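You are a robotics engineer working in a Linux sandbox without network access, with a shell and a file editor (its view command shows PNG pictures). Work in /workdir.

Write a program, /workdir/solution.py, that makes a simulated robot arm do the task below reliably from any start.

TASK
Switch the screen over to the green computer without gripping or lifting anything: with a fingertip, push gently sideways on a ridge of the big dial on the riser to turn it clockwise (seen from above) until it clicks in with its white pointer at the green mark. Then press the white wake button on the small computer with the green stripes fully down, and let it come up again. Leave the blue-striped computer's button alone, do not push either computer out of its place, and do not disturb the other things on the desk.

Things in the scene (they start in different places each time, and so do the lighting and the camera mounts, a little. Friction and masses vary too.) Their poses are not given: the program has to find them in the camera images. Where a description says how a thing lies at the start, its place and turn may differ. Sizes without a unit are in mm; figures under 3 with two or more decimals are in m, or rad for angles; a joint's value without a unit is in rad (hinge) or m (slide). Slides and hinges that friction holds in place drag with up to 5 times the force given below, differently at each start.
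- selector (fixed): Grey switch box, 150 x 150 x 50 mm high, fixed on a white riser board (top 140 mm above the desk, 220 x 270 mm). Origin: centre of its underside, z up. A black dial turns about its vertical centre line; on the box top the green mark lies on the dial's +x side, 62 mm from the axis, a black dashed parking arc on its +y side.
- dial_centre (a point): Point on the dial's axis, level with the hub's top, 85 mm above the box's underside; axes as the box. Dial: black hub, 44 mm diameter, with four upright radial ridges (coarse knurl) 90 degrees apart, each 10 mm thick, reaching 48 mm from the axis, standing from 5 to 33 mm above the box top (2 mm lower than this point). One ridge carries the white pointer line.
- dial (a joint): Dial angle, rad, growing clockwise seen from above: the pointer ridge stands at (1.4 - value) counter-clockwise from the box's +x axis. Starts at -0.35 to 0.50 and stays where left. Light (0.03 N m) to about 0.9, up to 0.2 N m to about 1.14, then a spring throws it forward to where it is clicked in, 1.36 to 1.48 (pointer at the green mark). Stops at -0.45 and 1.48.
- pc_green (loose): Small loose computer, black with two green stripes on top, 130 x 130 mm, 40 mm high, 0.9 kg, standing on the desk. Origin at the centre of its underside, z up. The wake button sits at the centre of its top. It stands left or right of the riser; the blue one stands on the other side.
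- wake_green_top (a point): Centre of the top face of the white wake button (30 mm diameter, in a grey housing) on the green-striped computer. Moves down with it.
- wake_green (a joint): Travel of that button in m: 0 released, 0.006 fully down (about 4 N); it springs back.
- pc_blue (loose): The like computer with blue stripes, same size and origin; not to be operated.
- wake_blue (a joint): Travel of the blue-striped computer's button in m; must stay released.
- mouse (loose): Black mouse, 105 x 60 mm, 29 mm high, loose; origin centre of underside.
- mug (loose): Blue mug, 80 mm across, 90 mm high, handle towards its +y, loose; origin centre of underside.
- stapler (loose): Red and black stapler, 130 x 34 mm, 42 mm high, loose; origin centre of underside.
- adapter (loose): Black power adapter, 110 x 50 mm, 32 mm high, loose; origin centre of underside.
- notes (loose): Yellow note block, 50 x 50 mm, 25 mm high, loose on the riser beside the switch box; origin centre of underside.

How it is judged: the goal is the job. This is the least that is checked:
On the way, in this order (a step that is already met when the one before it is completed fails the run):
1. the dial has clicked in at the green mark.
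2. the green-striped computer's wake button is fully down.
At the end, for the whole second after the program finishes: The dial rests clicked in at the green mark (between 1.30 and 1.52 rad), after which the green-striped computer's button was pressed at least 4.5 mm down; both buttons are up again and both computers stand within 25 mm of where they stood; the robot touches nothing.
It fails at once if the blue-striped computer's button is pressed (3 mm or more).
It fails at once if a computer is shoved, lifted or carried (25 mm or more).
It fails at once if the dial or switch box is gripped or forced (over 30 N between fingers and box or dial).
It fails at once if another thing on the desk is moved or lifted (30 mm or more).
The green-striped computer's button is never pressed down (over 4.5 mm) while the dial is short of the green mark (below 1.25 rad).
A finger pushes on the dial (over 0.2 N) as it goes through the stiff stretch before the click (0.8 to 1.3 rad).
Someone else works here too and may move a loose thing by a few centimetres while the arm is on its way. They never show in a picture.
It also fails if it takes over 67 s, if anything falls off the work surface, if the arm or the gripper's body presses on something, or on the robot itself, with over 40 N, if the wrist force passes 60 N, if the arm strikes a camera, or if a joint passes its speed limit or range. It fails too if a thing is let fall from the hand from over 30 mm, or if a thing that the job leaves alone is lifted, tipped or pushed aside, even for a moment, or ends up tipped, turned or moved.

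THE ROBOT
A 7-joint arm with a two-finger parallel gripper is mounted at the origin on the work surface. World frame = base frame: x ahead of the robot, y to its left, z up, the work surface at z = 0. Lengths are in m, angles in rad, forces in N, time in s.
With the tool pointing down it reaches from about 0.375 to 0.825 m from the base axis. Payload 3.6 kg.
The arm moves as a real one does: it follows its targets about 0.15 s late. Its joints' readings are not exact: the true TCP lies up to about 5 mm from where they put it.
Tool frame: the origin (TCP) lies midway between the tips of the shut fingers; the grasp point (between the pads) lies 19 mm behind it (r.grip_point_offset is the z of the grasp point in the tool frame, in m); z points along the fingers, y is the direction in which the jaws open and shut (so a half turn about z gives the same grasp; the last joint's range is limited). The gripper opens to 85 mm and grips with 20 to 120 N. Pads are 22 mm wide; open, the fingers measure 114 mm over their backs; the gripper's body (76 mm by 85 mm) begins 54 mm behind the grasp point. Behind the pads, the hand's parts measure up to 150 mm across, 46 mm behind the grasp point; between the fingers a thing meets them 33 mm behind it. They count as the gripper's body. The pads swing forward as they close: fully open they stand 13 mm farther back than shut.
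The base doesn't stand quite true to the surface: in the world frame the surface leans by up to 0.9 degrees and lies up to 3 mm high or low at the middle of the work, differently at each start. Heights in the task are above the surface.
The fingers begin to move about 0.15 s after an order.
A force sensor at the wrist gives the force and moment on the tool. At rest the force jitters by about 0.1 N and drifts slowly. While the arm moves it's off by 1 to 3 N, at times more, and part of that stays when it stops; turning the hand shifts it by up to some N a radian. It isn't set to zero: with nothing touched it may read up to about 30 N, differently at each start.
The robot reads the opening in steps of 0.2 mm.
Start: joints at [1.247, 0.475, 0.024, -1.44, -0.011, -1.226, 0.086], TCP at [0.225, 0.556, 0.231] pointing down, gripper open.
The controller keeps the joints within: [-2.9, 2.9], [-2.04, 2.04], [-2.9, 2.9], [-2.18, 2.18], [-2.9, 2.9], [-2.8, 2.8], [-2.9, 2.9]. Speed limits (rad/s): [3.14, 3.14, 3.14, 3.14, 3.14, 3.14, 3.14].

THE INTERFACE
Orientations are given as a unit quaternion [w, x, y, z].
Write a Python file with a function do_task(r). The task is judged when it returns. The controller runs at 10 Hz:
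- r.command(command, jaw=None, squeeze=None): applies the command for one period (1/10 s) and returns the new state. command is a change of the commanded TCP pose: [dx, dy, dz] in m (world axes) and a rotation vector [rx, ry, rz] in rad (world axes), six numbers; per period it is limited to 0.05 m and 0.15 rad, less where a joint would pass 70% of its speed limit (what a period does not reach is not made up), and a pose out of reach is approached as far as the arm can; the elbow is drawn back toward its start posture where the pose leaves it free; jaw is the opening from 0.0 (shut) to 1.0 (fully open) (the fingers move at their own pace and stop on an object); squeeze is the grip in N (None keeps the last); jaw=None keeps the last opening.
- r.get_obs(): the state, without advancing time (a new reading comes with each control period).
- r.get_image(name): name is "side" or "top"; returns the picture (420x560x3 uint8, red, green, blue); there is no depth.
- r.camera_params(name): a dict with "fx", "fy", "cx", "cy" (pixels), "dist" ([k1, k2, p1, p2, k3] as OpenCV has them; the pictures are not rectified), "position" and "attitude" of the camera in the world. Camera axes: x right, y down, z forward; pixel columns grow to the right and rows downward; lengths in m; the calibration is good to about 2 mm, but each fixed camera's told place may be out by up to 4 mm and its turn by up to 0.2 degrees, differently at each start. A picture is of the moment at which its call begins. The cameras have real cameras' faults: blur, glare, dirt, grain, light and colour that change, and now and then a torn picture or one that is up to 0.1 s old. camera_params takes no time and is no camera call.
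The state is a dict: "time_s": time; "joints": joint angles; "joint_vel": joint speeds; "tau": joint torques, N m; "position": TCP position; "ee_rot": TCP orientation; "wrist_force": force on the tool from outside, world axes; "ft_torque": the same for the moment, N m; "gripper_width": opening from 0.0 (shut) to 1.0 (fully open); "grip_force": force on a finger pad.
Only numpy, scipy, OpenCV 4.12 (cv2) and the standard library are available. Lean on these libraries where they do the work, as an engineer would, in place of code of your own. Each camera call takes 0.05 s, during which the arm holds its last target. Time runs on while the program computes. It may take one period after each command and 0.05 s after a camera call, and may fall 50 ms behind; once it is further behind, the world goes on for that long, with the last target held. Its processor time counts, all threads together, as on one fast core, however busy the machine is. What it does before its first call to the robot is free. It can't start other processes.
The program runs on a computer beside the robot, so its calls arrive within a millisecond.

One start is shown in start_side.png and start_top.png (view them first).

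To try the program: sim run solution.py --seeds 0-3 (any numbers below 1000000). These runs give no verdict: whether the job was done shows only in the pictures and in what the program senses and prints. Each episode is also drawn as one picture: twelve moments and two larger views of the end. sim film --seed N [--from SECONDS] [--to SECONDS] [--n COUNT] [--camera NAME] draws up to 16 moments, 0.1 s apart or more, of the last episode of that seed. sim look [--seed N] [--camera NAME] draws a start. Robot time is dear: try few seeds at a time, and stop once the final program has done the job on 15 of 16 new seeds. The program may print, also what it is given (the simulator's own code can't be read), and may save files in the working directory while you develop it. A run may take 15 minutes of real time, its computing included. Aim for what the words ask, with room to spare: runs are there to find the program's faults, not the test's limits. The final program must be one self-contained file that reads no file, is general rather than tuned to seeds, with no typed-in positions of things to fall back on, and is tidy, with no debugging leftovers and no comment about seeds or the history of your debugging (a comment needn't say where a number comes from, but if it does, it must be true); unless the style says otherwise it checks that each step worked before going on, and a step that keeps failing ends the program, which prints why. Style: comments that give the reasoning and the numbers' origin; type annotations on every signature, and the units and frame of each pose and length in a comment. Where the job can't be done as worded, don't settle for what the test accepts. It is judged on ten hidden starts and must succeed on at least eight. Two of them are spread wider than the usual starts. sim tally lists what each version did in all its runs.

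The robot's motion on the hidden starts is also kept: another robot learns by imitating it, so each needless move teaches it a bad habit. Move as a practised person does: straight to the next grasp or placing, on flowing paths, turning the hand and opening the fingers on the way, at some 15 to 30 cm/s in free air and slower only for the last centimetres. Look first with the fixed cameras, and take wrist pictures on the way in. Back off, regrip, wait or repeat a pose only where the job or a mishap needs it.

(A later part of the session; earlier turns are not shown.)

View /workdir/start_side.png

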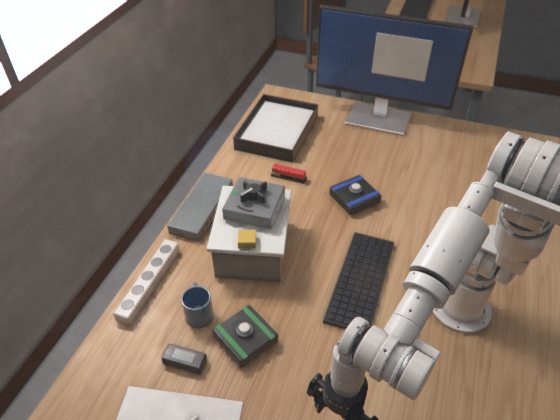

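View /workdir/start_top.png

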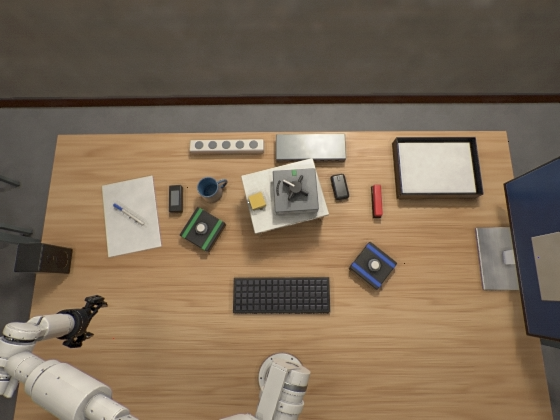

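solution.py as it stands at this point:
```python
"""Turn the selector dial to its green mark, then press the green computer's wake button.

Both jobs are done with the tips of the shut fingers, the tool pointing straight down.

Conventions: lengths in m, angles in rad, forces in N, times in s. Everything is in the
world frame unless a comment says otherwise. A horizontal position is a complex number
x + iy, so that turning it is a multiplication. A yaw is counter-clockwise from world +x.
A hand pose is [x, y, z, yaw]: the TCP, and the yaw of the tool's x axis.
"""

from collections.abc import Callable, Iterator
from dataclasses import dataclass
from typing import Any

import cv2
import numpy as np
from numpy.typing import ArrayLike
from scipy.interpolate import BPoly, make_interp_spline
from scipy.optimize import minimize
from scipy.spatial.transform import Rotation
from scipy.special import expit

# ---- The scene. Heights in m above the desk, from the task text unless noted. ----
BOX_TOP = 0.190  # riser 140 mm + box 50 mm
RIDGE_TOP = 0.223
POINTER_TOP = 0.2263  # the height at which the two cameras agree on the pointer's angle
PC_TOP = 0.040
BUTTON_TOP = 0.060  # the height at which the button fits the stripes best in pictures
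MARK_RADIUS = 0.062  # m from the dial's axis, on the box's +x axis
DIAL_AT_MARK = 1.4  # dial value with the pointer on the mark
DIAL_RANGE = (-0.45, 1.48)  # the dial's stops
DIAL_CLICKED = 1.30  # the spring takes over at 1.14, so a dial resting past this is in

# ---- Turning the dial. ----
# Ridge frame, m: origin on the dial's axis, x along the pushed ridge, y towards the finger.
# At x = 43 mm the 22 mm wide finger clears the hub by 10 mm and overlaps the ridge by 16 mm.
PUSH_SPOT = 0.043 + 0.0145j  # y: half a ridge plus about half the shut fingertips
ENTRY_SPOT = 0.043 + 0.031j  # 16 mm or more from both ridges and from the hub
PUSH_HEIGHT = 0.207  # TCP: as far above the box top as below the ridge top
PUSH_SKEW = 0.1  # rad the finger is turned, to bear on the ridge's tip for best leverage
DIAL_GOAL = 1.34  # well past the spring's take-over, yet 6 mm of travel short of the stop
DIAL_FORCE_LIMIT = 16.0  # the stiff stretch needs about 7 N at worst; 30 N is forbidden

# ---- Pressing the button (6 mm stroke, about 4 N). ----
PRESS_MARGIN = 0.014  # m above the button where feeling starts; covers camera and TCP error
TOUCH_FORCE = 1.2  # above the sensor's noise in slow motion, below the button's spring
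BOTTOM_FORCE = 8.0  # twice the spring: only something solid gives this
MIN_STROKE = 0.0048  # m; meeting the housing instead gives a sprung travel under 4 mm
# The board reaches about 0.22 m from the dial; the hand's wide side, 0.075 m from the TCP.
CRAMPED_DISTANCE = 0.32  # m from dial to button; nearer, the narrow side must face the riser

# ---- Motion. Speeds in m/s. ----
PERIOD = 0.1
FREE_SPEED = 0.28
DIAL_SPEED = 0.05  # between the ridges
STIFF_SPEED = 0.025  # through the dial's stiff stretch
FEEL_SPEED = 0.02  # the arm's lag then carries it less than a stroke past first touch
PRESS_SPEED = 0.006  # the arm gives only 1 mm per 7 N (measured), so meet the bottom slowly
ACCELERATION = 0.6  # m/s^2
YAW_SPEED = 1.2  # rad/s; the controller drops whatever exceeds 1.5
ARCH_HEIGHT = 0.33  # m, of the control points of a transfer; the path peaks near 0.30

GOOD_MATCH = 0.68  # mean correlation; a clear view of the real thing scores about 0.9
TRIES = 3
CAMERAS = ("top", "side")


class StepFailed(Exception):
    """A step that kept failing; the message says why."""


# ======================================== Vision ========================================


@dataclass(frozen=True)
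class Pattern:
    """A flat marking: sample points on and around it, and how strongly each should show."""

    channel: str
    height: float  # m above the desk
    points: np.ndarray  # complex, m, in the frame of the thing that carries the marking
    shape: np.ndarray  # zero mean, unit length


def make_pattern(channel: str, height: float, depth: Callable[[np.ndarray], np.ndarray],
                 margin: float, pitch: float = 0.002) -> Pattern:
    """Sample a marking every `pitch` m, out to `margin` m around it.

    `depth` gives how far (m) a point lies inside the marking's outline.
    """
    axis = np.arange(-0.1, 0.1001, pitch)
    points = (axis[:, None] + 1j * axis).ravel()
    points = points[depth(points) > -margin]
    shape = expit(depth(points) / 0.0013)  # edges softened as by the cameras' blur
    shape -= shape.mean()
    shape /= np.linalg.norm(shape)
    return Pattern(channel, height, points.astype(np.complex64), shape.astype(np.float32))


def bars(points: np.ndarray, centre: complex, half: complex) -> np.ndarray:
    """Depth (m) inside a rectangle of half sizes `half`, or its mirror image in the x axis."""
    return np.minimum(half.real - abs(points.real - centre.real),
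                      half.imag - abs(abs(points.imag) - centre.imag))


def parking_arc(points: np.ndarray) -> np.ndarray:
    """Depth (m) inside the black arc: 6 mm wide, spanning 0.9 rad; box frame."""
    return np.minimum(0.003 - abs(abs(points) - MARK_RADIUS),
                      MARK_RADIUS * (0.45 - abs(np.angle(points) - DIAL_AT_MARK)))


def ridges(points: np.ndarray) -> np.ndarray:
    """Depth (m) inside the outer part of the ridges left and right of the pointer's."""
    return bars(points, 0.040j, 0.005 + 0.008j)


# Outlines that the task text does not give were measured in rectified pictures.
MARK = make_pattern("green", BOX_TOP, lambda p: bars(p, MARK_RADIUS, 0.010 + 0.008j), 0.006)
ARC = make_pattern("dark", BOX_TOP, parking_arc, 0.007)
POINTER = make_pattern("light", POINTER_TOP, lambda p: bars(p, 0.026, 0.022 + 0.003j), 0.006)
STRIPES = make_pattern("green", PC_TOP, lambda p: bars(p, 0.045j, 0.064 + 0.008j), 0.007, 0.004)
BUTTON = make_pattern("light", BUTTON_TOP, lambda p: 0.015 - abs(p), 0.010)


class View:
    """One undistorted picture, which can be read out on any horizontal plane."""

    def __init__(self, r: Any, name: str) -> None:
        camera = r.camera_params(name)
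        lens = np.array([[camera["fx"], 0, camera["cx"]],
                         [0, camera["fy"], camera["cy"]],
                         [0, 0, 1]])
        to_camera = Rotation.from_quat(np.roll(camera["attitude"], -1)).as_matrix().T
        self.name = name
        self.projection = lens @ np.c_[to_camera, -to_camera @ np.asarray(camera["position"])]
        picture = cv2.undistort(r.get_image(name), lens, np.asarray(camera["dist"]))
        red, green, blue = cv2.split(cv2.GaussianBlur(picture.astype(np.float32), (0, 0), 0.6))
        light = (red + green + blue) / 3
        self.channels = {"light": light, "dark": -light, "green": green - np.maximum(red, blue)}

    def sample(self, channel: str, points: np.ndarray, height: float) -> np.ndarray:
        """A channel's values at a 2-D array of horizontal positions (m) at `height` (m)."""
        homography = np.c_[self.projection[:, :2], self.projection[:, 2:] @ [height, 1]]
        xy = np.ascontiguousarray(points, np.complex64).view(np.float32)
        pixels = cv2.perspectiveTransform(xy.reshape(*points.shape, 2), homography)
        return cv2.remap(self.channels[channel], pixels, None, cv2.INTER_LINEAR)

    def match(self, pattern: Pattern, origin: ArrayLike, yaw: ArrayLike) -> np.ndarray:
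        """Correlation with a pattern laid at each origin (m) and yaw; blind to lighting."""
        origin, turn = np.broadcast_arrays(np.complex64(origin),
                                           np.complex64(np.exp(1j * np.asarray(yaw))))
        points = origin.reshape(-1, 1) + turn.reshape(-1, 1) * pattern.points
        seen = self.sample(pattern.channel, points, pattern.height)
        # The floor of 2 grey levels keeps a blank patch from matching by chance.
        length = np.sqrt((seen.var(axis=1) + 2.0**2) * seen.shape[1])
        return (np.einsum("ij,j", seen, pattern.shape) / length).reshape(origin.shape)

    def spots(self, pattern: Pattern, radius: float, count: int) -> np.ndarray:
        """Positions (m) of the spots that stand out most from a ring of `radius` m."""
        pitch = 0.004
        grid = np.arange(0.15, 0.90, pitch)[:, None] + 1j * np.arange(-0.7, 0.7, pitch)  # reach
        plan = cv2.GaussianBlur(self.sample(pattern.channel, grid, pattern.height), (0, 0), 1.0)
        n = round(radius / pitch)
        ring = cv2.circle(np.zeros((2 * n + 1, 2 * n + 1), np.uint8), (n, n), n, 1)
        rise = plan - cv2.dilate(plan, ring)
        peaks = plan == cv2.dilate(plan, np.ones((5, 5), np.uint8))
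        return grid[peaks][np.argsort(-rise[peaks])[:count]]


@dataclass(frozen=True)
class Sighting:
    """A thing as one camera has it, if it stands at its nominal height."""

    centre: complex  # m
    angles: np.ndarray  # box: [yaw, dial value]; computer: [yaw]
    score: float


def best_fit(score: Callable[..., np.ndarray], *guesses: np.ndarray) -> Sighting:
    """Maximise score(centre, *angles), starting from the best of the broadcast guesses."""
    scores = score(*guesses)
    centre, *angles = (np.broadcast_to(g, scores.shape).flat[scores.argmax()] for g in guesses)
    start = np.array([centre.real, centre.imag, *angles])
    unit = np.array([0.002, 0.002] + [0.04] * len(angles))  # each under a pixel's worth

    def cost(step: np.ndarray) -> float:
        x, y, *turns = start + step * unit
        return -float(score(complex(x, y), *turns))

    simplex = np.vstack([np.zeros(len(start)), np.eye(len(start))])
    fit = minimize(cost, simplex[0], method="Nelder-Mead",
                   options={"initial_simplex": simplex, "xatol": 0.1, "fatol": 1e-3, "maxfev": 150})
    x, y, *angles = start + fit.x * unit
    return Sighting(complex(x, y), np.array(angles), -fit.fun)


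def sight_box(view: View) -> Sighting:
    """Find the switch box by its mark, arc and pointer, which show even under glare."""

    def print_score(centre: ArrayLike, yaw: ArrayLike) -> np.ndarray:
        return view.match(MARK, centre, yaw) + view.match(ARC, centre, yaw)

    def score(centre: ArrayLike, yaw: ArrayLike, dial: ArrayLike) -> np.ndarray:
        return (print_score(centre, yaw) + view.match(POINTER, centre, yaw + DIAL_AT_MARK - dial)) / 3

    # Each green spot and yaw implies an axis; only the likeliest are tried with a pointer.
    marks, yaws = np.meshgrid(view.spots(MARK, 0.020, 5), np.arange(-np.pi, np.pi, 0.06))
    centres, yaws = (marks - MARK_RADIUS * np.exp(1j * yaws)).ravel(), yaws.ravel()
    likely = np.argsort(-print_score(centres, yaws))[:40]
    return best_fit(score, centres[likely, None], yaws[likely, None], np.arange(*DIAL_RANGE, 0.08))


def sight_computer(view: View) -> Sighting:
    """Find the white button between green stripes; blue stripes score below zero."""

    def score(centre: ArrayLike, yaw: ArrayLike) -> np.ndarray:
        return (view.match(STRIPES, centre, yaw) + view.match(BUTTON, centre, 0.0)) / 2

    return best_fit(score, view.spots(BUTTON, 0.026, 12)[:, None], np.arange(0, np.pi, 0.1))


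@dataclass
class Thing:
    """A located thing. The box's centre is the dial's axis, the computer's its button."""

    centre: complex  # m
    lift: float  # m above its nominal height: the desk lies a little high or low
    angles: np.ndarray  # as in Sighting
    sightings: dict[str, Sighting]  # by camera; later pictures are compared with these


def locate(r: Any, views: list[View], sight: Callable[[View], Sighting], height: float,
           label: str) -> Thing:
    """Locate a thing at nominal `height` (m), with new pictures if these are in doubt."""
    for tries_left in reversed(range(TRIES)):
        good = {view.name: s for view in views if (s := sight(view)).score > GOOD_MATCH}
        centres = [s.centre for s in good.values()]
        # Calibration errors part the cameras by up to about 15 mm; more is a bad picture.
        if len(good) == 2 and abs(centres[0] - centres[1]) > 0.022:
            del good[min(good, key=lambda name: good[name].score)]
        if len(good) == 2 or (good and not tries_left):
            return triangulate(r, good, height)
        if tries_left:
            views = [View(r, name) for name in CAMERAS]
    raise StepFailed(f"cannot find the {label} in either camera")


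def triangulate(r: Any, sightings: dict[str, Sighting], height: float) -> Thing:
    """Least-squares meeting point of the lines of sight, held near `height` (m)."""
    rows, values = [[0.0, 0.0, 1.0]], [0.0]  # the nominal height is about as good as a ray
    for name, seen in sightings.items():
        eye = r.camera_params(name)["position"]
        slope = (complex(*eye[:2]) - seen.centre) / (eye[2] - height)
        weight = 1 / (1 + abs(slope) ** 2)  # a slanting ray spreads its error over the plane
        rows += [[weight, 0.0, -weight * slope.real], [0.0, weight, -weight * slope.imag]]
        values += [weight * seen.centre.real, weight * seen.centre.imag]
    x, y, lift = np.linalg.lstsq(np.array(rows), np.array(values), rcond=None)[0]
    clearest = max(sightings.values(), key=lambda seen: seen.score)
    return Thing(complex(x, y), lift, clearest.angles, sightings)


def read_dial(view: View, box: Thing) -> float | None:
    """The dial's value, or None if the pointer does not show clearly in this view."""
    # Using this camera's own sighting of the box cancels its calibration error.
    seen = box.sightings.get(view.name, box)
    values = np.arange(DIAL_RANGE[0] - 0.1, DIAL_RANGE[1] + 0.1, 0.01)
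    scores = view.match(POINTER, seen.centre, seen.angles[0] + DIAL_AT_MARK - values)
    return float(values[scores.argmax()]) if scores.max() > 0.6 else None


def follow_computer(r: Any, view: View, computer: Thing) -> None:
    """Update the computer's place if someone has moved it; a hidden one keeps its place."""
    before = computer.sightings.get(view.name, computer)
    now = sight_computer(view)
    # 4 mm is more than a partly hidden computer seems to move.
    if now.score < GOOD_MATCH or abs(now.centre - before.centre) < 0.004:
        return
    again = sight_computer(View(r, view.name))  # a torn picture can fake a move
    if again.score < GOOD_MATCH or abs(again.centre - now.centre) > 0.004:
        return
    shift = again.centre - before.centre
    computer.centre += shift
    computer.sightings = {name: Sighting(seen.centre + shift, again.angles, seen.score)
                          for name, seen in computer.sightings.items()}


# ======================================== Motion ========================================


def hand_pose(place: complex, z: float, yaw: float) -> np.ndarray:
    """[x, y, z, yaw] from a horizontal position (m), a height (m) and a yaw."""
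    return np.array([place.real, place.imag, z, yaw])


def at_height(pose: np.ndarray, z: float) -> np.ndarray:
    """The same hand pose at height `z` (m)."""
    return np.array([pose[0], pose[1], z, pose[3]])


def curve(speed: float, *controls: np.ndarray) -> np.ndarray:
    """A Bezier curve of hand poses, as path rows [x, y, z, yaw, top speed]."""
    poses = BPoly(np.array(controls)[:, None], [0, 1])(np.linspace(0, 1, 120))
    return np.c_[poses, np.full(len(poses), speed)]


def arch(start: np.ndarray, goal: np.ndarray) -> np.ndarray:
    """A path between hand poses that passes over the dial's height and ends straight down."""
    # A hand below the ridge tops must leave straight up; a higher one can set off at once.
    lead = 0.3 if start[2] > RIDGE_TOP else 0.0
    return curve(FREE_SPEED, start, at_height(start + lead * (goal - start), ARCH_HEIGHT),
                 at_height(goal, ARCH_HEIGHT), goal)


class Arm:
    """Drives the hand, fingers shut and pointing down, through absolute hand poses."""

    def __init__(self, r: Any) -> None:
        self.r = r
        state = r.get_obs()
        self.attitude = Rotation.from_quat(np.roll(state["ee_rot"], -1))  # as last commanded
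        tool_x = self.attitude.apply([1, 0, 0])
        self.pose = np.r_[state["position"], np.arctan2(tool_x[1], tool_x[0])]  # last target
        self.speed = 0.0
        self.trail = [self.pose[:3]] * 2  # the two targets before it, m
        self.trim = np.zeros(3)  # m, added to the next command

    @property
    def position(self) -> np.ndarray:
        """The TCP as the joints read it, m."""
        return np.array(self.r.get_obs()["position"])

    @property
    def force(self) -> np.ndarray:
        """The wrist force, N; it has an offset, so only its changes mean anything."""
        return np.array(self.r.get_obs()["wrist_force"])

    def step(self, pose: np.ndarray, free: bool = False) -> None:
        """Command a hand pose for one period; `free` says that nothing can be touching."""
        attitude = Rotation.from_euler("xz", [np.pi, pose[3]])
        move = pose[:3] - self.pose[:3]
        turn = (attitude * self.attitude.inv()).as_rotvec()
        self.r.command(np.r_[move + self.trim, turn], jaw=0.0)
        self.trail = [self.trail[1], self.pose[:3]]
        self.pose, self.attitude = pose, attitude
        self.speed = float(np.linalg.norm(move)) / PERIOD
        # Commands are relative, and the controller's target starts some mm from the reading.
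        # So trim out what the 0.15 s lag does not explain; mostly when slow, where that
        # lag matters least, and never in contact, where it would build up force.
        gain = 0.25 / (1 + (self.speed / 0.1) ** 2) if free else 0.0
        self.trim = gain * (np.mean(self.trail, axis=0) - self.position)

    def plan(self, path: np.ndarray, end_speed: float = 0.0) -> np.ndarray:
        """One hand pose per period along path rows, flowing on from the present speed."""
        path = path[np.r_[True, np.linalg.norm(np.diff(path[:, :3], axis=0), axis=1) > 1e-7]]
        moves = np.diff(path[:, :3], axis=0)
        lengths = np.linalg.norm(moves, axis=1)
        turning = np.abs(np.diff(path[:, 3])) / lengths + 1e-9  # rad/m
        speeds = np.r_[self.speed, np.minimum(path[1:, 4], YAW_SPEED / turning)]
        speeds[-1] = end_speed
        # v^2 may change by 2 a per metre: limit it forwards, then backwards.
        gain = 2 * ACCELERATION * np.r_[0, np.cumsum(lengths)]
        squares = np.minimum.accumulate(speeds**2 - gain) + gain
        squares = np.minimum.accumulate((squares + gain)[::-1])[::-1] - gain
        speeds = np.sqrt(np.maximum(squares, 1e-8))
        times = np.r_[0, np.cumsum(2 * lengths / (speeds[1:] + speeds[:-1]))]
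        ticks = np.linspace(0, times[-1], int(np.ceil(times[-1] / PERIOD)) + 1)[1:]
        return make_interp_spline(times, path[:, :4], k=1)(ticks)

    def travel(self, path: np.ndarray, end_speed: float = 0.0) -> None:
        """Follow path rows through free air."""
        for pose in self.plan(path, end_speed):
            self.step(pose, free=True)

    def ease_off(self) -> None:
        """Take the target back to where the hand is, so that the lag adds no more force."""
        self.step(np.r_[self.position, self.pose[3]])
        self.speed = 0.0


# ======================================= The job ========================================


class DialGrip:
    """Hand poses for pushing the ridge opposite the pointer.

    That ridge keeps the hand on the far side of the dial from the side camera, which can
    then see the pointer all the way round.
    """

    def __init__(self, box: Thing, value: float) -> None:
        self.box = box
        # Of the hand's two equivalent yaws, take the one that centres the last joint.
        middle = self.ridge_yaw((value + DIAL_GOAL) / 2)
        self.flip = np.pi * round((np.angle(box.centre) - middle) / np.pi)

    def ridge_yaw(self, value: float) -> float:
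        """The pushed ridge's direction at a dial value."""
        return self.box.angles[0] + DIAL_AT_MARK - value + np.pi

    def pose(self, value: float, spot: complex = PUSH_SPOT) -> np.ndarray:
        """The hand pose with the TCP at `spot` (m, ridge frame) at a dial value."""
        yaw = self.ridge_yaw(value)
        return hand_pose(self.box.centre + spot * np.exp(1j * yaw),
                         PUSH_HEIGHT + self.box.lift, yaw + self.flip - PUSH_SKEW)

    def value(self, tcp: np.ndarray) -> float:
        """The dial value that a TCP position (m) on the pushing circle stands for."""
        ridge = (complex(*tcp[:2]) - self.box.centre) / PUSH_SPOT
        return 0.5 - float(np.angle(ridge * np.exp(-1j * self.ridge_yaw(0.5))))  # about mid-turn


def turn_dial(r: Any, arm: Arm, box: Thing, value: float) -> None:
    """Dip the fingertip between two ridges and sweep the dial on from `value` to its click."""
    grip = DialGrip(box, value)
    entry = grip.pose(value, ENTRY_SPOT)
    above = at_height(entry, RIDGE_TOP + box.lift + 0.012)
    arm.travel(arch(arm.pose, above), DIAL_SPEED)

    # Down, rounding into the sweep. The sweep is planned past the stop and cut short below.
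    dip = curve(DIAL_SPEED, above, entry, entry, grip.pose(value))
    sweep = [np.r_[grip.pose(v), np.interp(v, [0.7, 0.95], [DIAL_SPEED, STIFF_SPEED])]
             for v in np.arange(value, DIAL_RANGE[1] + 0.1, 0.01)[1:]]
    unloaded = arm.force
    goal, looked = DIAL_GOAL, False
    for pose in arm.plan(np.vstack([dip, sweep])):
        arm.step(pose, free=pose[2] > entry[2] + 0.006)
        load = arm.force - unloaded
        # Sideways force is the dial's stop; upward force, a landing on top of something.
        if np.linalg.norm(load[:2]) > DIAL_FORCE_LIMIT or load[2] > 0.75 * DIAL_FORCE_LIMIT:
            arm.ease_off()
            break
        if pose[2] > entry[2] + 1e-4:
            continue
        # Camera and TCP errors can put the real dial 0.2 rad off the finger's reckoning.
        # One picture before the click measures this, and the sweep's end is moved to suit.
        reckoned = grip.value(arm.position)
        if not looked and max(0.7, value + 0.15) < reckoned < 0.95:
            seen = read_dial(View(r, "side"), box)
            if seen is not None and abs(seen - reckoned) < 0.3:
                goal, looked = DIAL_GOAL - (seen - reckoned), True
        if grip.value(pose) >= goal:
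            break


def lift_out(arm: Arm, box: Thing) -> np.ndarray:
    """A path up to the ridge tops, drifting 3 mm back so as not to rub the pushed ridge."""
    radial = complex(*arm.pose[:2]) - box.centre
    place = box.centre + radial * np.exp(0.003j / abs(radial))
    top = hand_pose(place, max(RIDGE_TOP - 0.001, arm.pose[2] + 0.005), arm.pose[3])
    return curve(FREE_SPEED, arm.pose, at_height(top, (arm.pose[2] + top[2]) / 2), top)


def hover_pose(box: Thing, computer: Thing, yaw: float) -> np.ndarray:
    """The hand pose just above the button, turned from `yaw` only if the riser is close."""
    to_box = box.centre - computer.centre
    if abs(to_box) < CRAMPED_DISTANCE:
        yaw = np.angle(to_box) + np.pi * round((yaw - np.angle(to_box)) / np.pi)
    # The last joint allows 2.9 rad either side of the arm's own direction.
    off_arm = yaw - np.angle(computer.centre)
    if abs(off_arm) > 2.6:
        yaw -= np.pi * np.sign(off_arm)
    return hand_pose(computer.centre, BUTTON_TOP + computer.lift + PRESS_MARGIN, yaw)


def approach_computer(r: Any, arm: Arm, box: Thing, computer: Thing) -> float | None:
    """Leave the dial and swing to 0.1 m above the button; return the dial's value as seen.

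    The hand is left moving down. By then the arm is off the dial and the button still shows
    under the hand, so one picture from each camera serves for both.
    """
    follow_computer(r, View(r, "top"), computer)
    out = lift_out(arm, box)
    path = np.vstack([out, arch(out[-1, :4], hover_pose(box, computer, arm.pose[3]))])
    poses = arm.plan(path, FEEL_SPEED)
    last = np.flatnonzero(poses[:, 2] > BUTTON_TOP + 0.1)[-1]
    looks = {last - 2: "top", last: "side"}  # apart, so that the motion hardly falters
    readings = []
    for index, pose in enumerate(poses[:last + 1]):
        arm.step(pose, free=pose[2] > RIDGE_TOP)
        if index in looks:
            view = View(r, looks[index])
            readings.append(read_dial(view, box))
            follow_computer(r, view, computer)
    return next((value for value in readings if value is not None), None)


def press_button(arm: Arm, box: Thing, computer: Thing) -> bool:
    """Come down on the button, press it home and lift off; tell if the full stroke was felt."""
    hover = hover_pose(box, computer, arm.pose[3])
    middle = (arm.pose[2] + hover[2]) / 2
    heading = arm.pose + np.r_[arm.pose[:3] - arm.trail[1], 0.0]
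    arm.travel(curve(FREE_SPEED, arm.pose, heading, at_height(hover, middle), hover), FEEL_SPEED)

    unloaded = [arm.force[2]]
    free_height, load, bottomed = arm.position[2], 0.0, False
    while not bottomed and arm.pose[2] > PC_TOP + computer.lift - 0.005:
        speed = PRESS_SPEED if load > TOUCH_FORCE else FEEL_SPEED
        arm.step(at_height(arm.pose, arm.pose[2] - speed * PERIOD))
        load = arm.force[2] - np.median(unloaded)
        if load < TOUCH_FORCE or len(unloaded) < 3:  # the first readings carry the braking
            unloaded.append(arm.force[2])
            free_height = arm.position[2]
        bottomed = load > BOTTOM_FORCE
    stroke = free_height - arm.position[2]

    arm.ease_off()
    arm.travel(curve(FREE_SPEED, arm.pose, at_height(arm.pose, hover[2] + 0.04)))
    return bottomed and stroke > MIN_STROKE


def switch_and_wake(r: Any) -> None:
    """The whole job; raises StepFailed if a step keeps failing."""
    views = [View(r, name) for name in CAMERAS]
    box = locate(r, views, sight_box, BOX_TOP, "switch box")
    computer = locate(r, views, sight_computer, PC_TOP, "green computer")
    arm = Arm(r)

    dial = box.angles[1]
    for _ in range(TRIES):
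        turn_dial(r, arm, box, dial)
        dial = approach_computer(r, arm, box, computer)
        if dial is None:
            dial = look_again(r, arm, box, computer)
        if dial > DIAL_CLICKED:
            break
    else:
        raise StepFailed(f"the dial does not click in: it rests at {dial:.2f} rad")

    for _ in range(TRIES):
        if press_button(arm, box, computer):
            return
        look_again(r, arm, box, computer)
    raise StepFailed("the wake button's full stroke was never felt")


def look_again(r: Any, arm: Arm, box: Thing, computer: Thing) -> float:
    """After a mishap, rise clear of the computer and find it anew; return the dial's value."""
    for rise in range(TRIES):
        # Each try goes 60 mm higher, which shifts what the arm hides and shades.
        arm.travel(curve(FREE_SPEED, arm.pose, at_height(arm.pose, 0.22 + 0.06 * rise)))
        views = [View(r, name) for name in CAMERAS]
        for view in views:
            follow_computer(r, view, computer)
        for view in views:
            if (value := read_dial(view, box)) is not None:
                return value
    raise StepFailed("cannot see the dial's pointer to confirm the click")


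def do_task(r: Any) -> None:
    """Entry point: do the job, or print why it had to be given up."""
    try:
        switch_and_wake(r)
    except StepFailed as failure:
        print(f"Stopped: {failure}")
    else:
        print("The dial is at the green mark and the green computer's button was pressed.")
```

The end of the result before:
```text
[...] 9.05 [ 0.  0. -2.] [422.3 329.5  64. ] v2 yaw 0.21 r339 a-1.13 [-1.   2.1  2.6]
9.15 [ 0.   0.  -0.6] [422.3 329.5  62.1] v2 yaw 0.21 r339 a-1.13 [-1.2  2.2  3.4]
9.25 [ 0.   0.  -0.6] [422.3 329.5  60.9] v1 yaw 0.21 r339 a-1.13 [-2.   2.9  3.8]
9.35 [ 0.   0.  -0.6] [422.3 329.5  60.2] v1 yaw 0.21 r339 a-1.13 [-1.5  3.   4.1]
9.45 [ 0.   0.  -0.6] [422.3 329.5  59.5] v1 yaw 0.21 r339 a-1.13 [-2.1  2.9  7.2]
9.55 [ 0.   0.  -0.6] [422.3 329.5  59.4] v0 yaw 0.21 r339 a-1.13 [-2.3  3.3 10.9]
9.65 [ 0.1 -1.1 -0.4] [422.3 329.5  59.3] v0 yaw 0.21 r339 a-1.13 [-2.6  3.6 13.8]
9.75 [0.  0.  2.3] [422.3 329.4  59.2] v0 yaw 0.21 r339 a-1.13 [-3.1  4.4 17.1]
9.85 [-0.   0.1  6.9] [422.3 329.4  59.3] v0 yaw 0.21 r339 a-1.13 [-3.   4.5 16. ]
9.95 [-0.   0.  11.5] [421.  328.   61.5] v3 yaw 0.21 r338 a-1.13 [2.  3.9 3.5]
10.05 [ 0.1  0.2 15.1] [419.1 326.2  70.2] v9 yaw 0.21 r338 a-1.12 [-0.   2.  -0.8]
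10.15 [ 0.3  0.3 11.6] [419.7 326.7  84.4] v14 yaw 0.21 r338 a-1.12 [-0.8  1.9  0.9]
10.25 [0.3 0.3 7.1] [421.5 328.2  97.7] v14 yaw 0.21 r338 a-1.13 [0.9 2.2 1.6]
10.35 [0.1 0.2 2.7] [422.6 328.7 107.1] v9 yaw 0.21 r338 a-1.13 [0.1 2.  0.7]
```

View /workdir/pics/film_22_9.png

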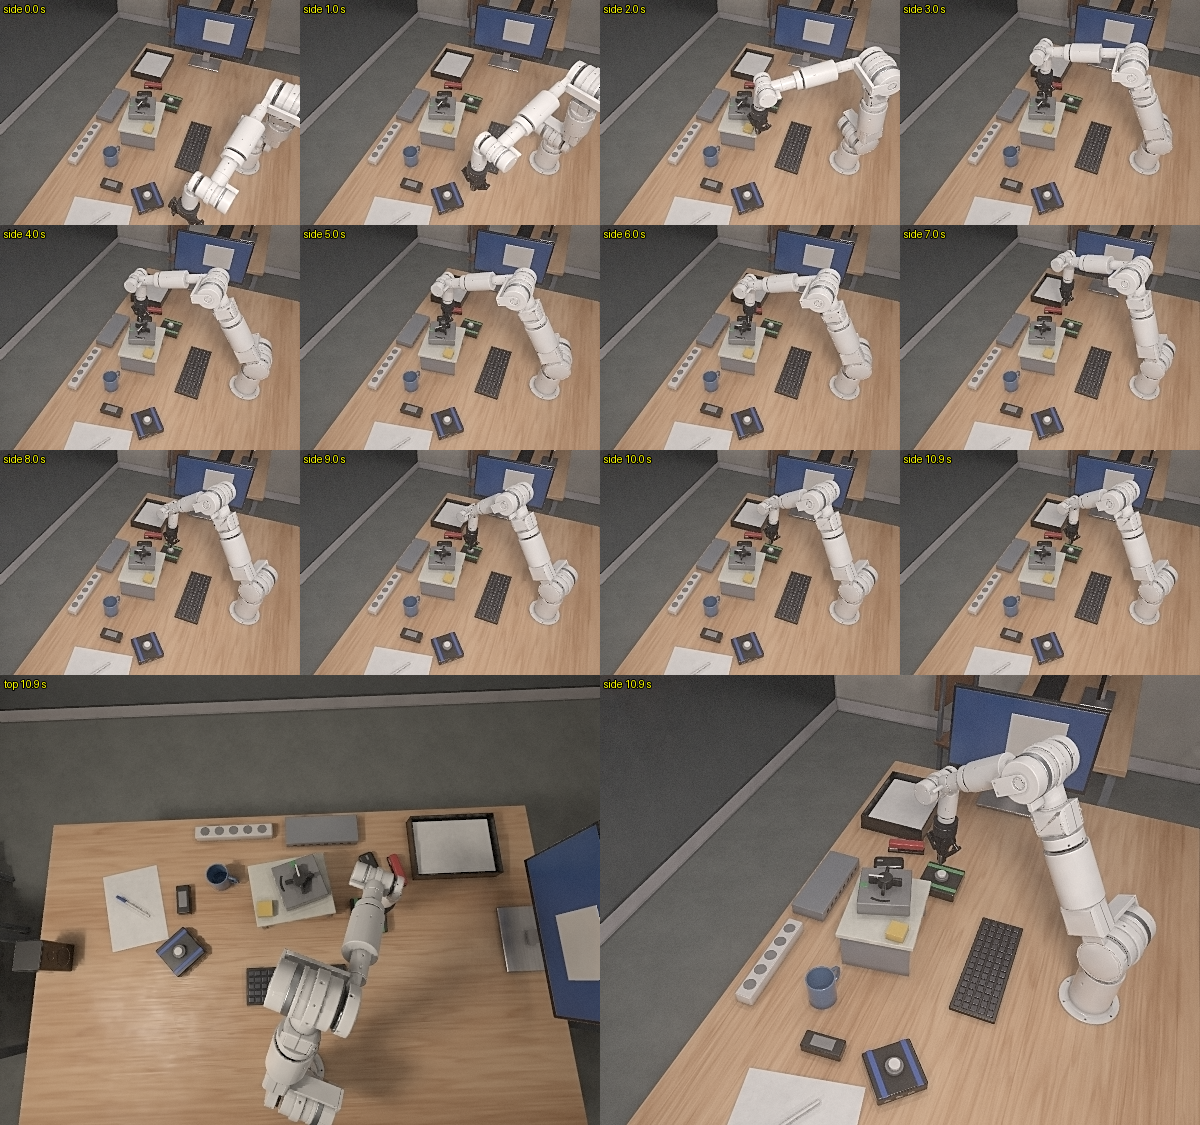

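```bash
cd /workdir; python3 -c "
import glob,pickle,numpy as np
np.set_printoptions(precision=1,suppress=True)
for f in glob.glob('data/r*.pkl'):
    L=pickle.load(open(f,'rb'))['log'];C=np.cumsum([c[:3] for c,_ in L],0);P=np.array([o['position'] for _,o in L])
    E=(P[2:]-(C[1:-1]+C[:-2])/2)*1000;v=np.array([np.linalg.norm(c[:3]) for c,_ in L])[2:]
    print(f,P[0]*1000,'dip',E[30:36].mean(0),'press',E[-13:-10].mean(0), 'first leg',E[:30].mean(0))
"
```

```text
data/r531601.pkl [225.6 555.  227.6] dip [224.6 556.4 230.4] press [225.7 555.9 231.6] first leg [225.9 552.7 232. ]
data/r851218.pkl [220.5 557.  230. ] dip [224.8 556.3 230.7] press [225.3 556.5 231.6] first leg [225.6 553.5 232.4]
data/r538441.pkl [220.5 557.  227.4] dip [225.3 557.3 232. ] press [225.1 557.4 231.8] first leg [224.8 553.  231.7]
data/r675439.pkl [221.3 556.3 230.2] dip [224.9 555.4 232.4] press [225.7 556.2 231.8] first leg [225.6 552.9 232.4]
```

```bash
cd /workdir; cat > edit.py <<'E'
s=open('solution.py').read()
def rep(a,b):
    global s
    assert s.count(a)==1,a
    s=s.replace(a,b)
def between(a,b,new):
    global s
    i=s.index(a);j=s.index(b,i);s=s[:i]+new+s[j:]
between('def ridges(','# Outlines that','')
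rep("DIAL_GOAL = 1.34  # well past the spring's take-over, yet 6 mm of travel short of the stop",
    "DIAL_GOAL = 1.42  # a draggy dial is not thrown far, so follow it right to the mark")
rep("PERIOD = 0.1\n","PERIOD = 0.1\nSTART_TCP = np.array([0.225, 0.556, 0.231])  # m; the robot's start, from the task text\n")
rep("MIN_STROKE = 0.0048  # m; meeting the housing instead gives a sprung travel under 4 mm",
    "MIN_STROKE = 0.0045  # m from the last free reading to the bottom; a miss gives under 4 mm")
rep("GOOD_MATCH = 0.68  # mean correlation; a clear view of the real thing scores about 0.9",
    "GOOD_MATCH = 0.68  # mean correlation that a partly hidden thing still reaches\nCLEAR_MATCH = 0.85  # an open view scores about 0.9")
between('def follow_computer','# ======================================== Motion','''def follow_computer(r: Any, view: View, computer: Thing) -> bool:
    """Update the computer's place if someone has moved it; tell whether it was seen."""
    before = computer.sightings.get(view.name, Sighting(computer.centre, computer.angles, 0.0))
    now = sight_computer(view)
    if now.score < GOOD_MATCH:
        return False
    # Clear views repeat to about 1 mm; a partly hidden computer can seem to move by 6 mm.
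    tolerance = 0.003 if min(before.score, now.score) > CLEAR_MATCH else 0.012
    if abs(now.centre - before.centre) < tolerance:
        return True
    again = sight_computer(View(r, view.name))  # a torn picture can fake a move
    if again.score < GOOD_MATCH:
        return False
    if abs(again.centre - before.centre) >= tolerance:
        shift = again.centre - before.centre
        computer.centre += shift
        computer.sightings = {name: Sighting(seen.centre + shift, again.angles, seen.score)
                              for name, seen in computer.sightings.items()}
    return True


''')
between('def arch(','    @property','''def arch(start: np.ndarray, goal: np.ndarray, lead: float = 0.0) -> np.ndarray:
    """A path between hand poses that passes above the dial's height and ends straight down.

    It leaves straight up, or slanting towards the point a share `lead` of the way along.
    """
    return curve(FREE_SPEED, start, at_height(start + lead * (goal - start), ARCH_HEIGHT),
                 at_height(goal, ARCH_HEIGHT), goal)


class Arm:
    """Drives the hand, fingers shut and pointing down, through absolute hand poses."""

    def __init__(self, r: Any) -> None:
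        self.r = r
        self.anchor()
        # Commands add to the controller's target, which begins at the nominal start. The
        # first reading is up to 5 mm off that, and every later pose would inherit the gap.
        if np.linalg.norm(self.pose[:3] - START_TCP) < 0.01:
            self.pose[:3] = START_TCP

    def anchor(self) -> None:
        """Take the resting hand's reading as the controller's present target."""
        self.attitude = Rotation.from_quat(np.roll(self.r.get_obs()["ee_rot"], -1))
        tool_x = self.attitude.apply([1, 0, 0])
        self.pose = np.r_[self.position, np.arctan2(tool_x[1], tool_x[0])]  # the last target
        self.stride = np.zeros(3)  # m, the target's last move

''')
between('    def step(','    def plan(','''    def step(self, pose: np.ndarray) -> None:
        """Command a hand pose for one period."""
        attitude = Rotation.from_euler("xz", [np.pi, pose[3]])
        self.stride = pose[:3] - self.pose[:3]
        self.r.command(np.r_[self.stride, (attitude * self.attitude.inv()).as_rotvec()], jaw=0.0)
        self.pose, self.attitude = pose, attitude

''')
rep("        speeds = np.r_[self.speed, np.minimum(path[1:, 4], YAW_SPEED / turning)]",
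    "        speeds = np.r_[np.linalg.norm(self.stride) / PERIOD,\n                       np.minimum(path[1:, 4], YAW_SPEED / turning)]")
between('            self.step(pose, free=True)','# ======================================= The job','''            self.step(pose)

    def arrive(self, path: np.ndarray, end_speed: float) -> None:
        """Follow path rows, and make sure that the hand is over their end before going on."""
        self.travel(path, end_speed)
        goal = self.pose
        for _ in range(TRIES):
            # These paths end vertically, so sideways the lag leaves only a few mm. More means
            # that the controller cut a command short, which it does not make up.
            if np.linalg.norm((self.position - goal[:3])[:2]) < 0.005:
                return
            for _ in range(3):  # twice the lag, to come to rest
                self.step(goal)
            self.anchor()
            self.pose[3] += 2 * np.pi * round((goal[3] - self.pose[3]) / (2 * np.pi))
            self.travel(curve(DIAL_SPEED, self.pose, goal))
            self.step(goal)
        raise StepFailed(f"the hand cannot reach {np.round(goal[:3], 3)}")

    def ease_off(self, relief: np.ndarray) -> None:
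        """Move the target by `relief` (m) at once, so that the lag adds no more force."""
        self.step(self.pose + np.r_[relief, 0.0])
        self.stride = np.zeros(3)


''')
s=s.replace('class DialGrip','class RidgePush').replace('grip = DialGrip','push = RidgePush').replace('grip.pose','push.pose').replace('grip.value','push.value')
between('def turn_dial','def hover_pose','''def turn_dial(r: Any, arm: Arm, box: Thing, value: float, extra: float) -> bool:
    """Dip the fingertip between two ridges and sweep the dial on from `value` to its click.

    The sweep goes `extra` rad further than usual. Returns False if blocked on the way.
    """
    push = RidgePush(box, value)
    entry = push.pose(value, ENTRY_SPOT)
    above = at_height(entry, RIDGE_TOP + box.lift + 0.012)
    # Only a hand that starts above the ridge tops may set off sideways at once.
    arm.arrive(arch(arm.pose, above, 0.3 if arm.pose[2] > RIDGE_TOP else 0.0), DIAL_SPEED)

    # Down, rounding into the sweep. The sweep is planned past the stop and cut short below.
    dip = curve(DIAL_SPEED, above, entry, entry, push.pose(value))
    sweep = [np.r_[push.pose(v), np.interp(v, [0.7, 0.95], [DIAL_SPEED, STIFF_SPEED])]
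             for v in np.arange(value, DIAL_GOAL + 0.4, 0.01)[1:]]
    unloaded = arm.force
    lead = None  # rad by which the real dial is ahead of the finger's reckoning
    for pose in arm.plan(np.vstack([dip, sweep])):
        arm.step(pose)
        load = arm.force - unloaded
        reckoned = push.value(arm.position)
        # Sideways force is the dial's stop; upward force, a landing on top of something.
        if np.linalg.norm(load[:2]) > DIAL_FORCE_LIMIT or load[2] > LANDING_FORCE:
            arm.ease_off(arm.position - pose[:3] - arm.stride)
            return reckoned > DIAL_CLICKED - 0.1
        # Camera and TCP errors can put the real dial 0.2 rad off the finger's reckoning.
        # One picture before the stiff stretch measures this, and moves the sweep's end.
        if lead is None and max(0.7, value + 0.15) < reckoned < 0.95:
            seen = read_dial(View(r, "side"), box)
            if seen is not None and abs(seen - reckoned) < 0.3:
                lead = seen - reckoned
        if push.value(pose) + (lead or 0.0) >= DIAL_GOAL + extra:
            break
    return True


def lift_out(arm: Arm, box: Thing) -> np.ndarray:
    """A path up past the ridge tops, drifting 2 mm back so as not to rub the pushed ridge."""
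    radial = complex(*arm.pose[:2]) - box.centre
    place = box.centre + radial * np.exp(0.002j / abs(radial))
    top = hand_pose(place, max(RIDGE_TOP + box.lift, arm.pose[2]) + 0.003, arm.pose[3])
    return curve(FREE_SPEED, arm.pose, at_height(top, (arm.pose[2] + top[2]) / 2), top)


''')
rep("DIAL_FORCE_LIMIT = 16.0  # the stiff stretch needs about 7 N at worst; 30 N is forbidden",
    "DIAL_FORCE_LIMIT = 14.0  # twice what the stiff stretch takes, half of what is allowed\nLANDING_FORCE = 10.0  # well above the sensor's error in motion")
rep("        arm.step(pose, free=pose[2] > RIDGE_TOP)","        arm.step(pose)")
rep("np.r_[arm.pose[:3] - arm.trail[1], 0.0]","np.r_[arm.stride, 0.0]  # flow on, then bend to wherever it is now")
rep("arm.travel(curve(FREE_SPEED, arm.pose, heading,","arm.arrive(curve(FREE_SPEED, arm.pose, heading,")
rep("    arm.ease_off()\n    arm.travel","    arm.ease_off(np.array([0.0, 0.0, arm.position[2] - arm.pose[2] + 0.001]))\n    arm.travel")
between('def switch_and_wake','def do_task','''def inspect_dial(r: Any, arm: Arm, box: Thing) -> float:
    """The dial's value when it did not show in passing: rise until a camera sees it."""
    for height in (0.26, 0.32, 0.38):  # m; each shifts what the arm hides and shades
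        arm.travel(curve(FREE_SPEED, arm.pose, at_height(arm.pose, height)))
        for name in CAMERAS:
            if (value := read_dial(View(r, name), box)) is not None:
                return value
    raise StepFailed("cannot see the dial's pointer")


def switch_over(r: Any, arm: Arm, box: Thing, computer: Thing) -> None:
    """Click the dial in, and end above the button with the click confirmed by a camera."""
    dial = box.angles[1]
    for attempt in range(TRIES):
        swept = turn_dial(r, arm, box, dial, 0.1 * attempt)
        if swept:
            dial = approach_computer(r, arm, box, computer)
        if not swept or dial is None:
            dial = inspect_dial(r, arm, box)
        if dial > DIAL_CLICKED:
            if not swept:
                approach_computer(r, arm, box, computer)
            return
    raise StepFailed(f"the dial does not click in: it rests at {dial:.2f} rad")


def wake(r: Any, arm: Arm, box: Thing, computer: Thing) -> None:
    """Press the button; a miss means the computer was moved at the last moment."""
    for attempt in range(TRIES):
        if attempt and not any([follow_computer(r, View(r, n), computer) for n in CAMERAS]):
            # From over the dial the arm hides neither side of the riser.
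            arm.travel(arch(arm.pose, hand_pose(box.centre + 0.04, 0.27, arm.pose[3])))
            approach_computer(r, arm, box, computer)
        if press_button(arm, box, computer):
            return
    raise StepFailed("the wake button's full stroke was never felt")


''')
rep("        switch_and_wake(r)\n",'''        views = [View(r, name) for name in CAMERAS]
        box = locate(r, views, sight_box, BOX_TOP, "switch box")
        computer = locate(r, views, sight_computer, PC_TOP, "green computer")
        arm = Arm(r)
        switch_over(r, arm, box, computer)
        wake(r, arm, box, computer)
''')
open('solution.py','w').write(s)
E
python3 edit.py
cat >> wrap.txt <<'E'
_an=Arm.anchor
def _a2(s):_ev.append('anchor');_an(s)
Arm.anchor=_a2
E
sed -i "s/_spy('turn_dial',lambda a,o:\"\")/_spy('turn_dial',lambda a,o:o)/; s/{a\[0\].name} {o}\")/{a[0].name} {o and round(o,2)}\")/" wrap.txt
cat solution.py wrap.txt > logged.py; sim run logged.py --seeds 20-27 | grep -v drawn | sed 's/sight_computer/pc/g;s/read_dial/dial/g'
```

```text
seed 20: ran (12.0 s)
  peaks (forces smoothed over 0.04 s; joint_speed as a share of its limit): {'wrist_N': 20.72, 'joint_speed': 0.35}
  printed:
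    The dial is at the green mark and the green computer's button was pressed.
    949096 0.1 triangulate 525.8-95.5j lift 0.4 [-0.26  0.14] | 0.1 pc top 423.1-427.1j 0.95 | 0.1 pc side 430.0-430.1j 0.90 | 0.1 triangulate 424.3-427.4j lift 0.4 [0.51] | anchor | anchor | 5.7 dial side 0.75 | 6.7 turn_dial True | 6.7 pc top 423.2-427.1j 0.95 | 8.2 dial top 1.48 | 8.2 pc top 426.4+352.2j 0.55 | 8.5 dial side 1.5 | 8.5 pc side 430.0-430.2j 0.89 | 10.7 press_button True
seed 21: ran (10.25 s, 0.05 s of it while the program computed)
  peaks (forces smoothed over 0.04 s; joint_speed as a share of its limit): {'wrist_N': 20.68, 'joint_speed': 0.38}
  printed:
    The dial is at the green mark and the green computer's button was pressed.
    377585 0.1 triangulate 539.4+21.3j lift -0.0 [-0.69  0.22] | 0.1 pc top 477.5-250.7j 0.94 | 0.1 pc side 470.0-253.4j 0.93 | 0.1 triangulate 476.0-251.2j lift 0.2 [1.61] | anchor | 4.6 dial side 0.94 | 5.2 turn_dial True | 5.2 pc top 477.6-250.7j 0.94 | 6.6 dial top 1.39 | 6.6 pc top 477.4-253.0j 0.73 | 6.8 dial side 1.4 | 6.8 pc side 470.2-253.3j 0.92 | 8.9 press_button True
seed 22: ran (12.6 s)
  peaks (forces smoothed over 0.04 s; joint_speed as a share of its limit): {'wrist_N': 15.72, 'joint_speed': 0.34}
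  printed:
    The dial is at the green mark and the green computer's button was pressed.
    400069 0.1 triangulate 658.4+43.3j lift -0.8 [ 0.34 -0.16] | 0.1 pc top 484.1+361.0j 0.94 | 0.1 pc side 481.4+364.0j 0.96 | 0.1 triangulate 483.1+362.2j lift -0.7 [0.03] | anchor | anchor | 5.8 dial side 0.8 | 6.8 turn_dial True | 6.8 pc top 484.3+361.1j 0.94 | 8.4 dial top 1.45 | 8.4 pc top 484.6+361.0j 0.94 | 8.7 dial side None | 8.7 pc side 481.3+364.0j 0.96 | 11.3 press_button True
seed 23: ran (11.55 s, 0.05 s of it while the program computed)
  peaks (forces smoothed over 0.04 s; joint_speed as a share of its limit): {'wrist_N': 18.63, 'joint_speed': 0.33}
  printed:
    The dial is at the green mark and the green computer's button was pressed.
    202208 0.1 triangulate 565.8-40.5j lift -0.2 [0.04 0.23] | 0.1 pc top 541.8-288.0j 0.95 | 0.1 pc side 541.9-287.7j 0.84 | 0.1 triangulate 541.8-287.9j lift -0.0 [1.85] | anchor | anchor | 5.5 dial side 0.79 | 6.5 turn_dial True | 6.5 pc top 541.8-288.1j 0.95 | 8.0 dial top 1.46 | 8.0 pc top 382.0+411.3j 0.57 | 8.2 dial side 1.46 | 8.2 pc side 541.9-287.7j 0.83 | 10.2 press_button True
seed 24: ran (12.45 s, 0.05 s of it while the program computed)
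  peaks (forces smoothed over 0.04 s; joint_speed as a share of its limit): {'wrist_N': 17.63, 'joint_speed': 0.37}
  printed:
    The dial is at the green mark and the green computer's button was pressed.
    415265 0.1 triangulate 638.5-4.0j lift 2.2 [-0.28  0.03] | 0.1 pc top 493.7-396.4j 0.94 | 0.1 pc side 499.8-406.6j 0.92 | 0.1 triangulate 494.7-397.7j lift 1.2 [2.17] | anchor | anchor | 5.8 dial side 0.91 | 6.4 turn_dial True | 6.5 pc top 493.7-397.0j 0.94 | 8.2 dial top 1.36 | 8.2 pc top 494.3-396.3j 0.66 | 8.4 dial side 1.36 | 8.4 pc side 499.8-406.5j 0.92 | 11.2 press_button True
seed 25: ran (13.45 s)
  peaks (forces smoothed over 0.04 s; joint_speed as a share of its limit): {'wrist_N': 11.02, 'joint_speed': 0.35}
  printed:
    The dial is at the green mark and the green computer's button was pressed.
    069411 0.1 triangulate 523.5-177.8j lift -0.0 [-0.43 -0.2 ] | 0.1 pc top 530.6+316.0j 0.91 | 0.1 pc side 534.9+320.5j 0.94 | 0.1 triangulate 532.4+317.7j lift -0.9 [1.04] | anchor | anchor | 6.2 dial side None | 6.4 dial side None | 6.5 dial side None | 6.7 dial side None | 7.4 turn_dial True | 7.5 pc top 530.6+316.0j 0.91 | 9.5 dial top 1.46 | 9.5 pc top 445.7-372.6j 0.59 | 9.8 dial side None | 9.8 pc side 534.9+320.6j 0.93 | 12.2 press_button True
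seed 26: ran (12.55 s, 0.05 s of it while the program computed)
  peaks (forces smoothed over 0.04 s; joint_speed as a share of its limit): {'wrist_N': 11.41, 'joint_speed': 0.29}
  printed:
    The dial is at the green mark and the green computer's button was pressed.
    629709 0.1 triangulate 601.3-45.1j lift -0.5 [0.34 0.42] | 0.1 pc top 439.3+414.7j 0.95 | 0.1 pc side 445.4+420.8j 0.96 | 0.1 triangulate 442.1+417.3j lift -1.1 [1.28] | anchor | anchor | 5.4 dial side 0.83 | 6.3 turn_dial True | 6.3 pc top 439.0+414.5j 0.95 | 8.4 dial top 1.46 | 8.4 pc top 439.0+414.4j 0.78 | 8.7 dial side 1.44 | 8.7 pc side 445.0+420.2j 0.94 | 11.2 press_button True
seed 27: ran (11.15 s, 0.05 s of it while the program computed)
  peaks (forces smoothed over 0.04 s; joint_speed as a share of its limit): {'wrist_N': 19.93, 'joint_speed': 0.35}
  printed:
    The dial is at the green mark and the green computer's button was pressed.
    612329 0.1 triangulate 638.0+37.2j lift -0.3 [-0.43  0.45] | 0.1 pc top 566.2-259.1j 0.93 | 0.1 pc side 558.4-252.1j 0.92 | 0.1 triangulate 564.9-258.0j lift -1.0 [0.92] | anchor | anchor | 5.2 dial side 0.81 | 6.0 turn_dial True | 6.0 pc top 566.3-259.2j 0.93 | 7.5 dial top 1.43 | 7.5 pc top 566.5-259.1j 0.88 | 7.8 dial side 1.41 | 7.8 pc side 558.5-252.2j 0.92 | 9.8 press_button True
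8 run
```

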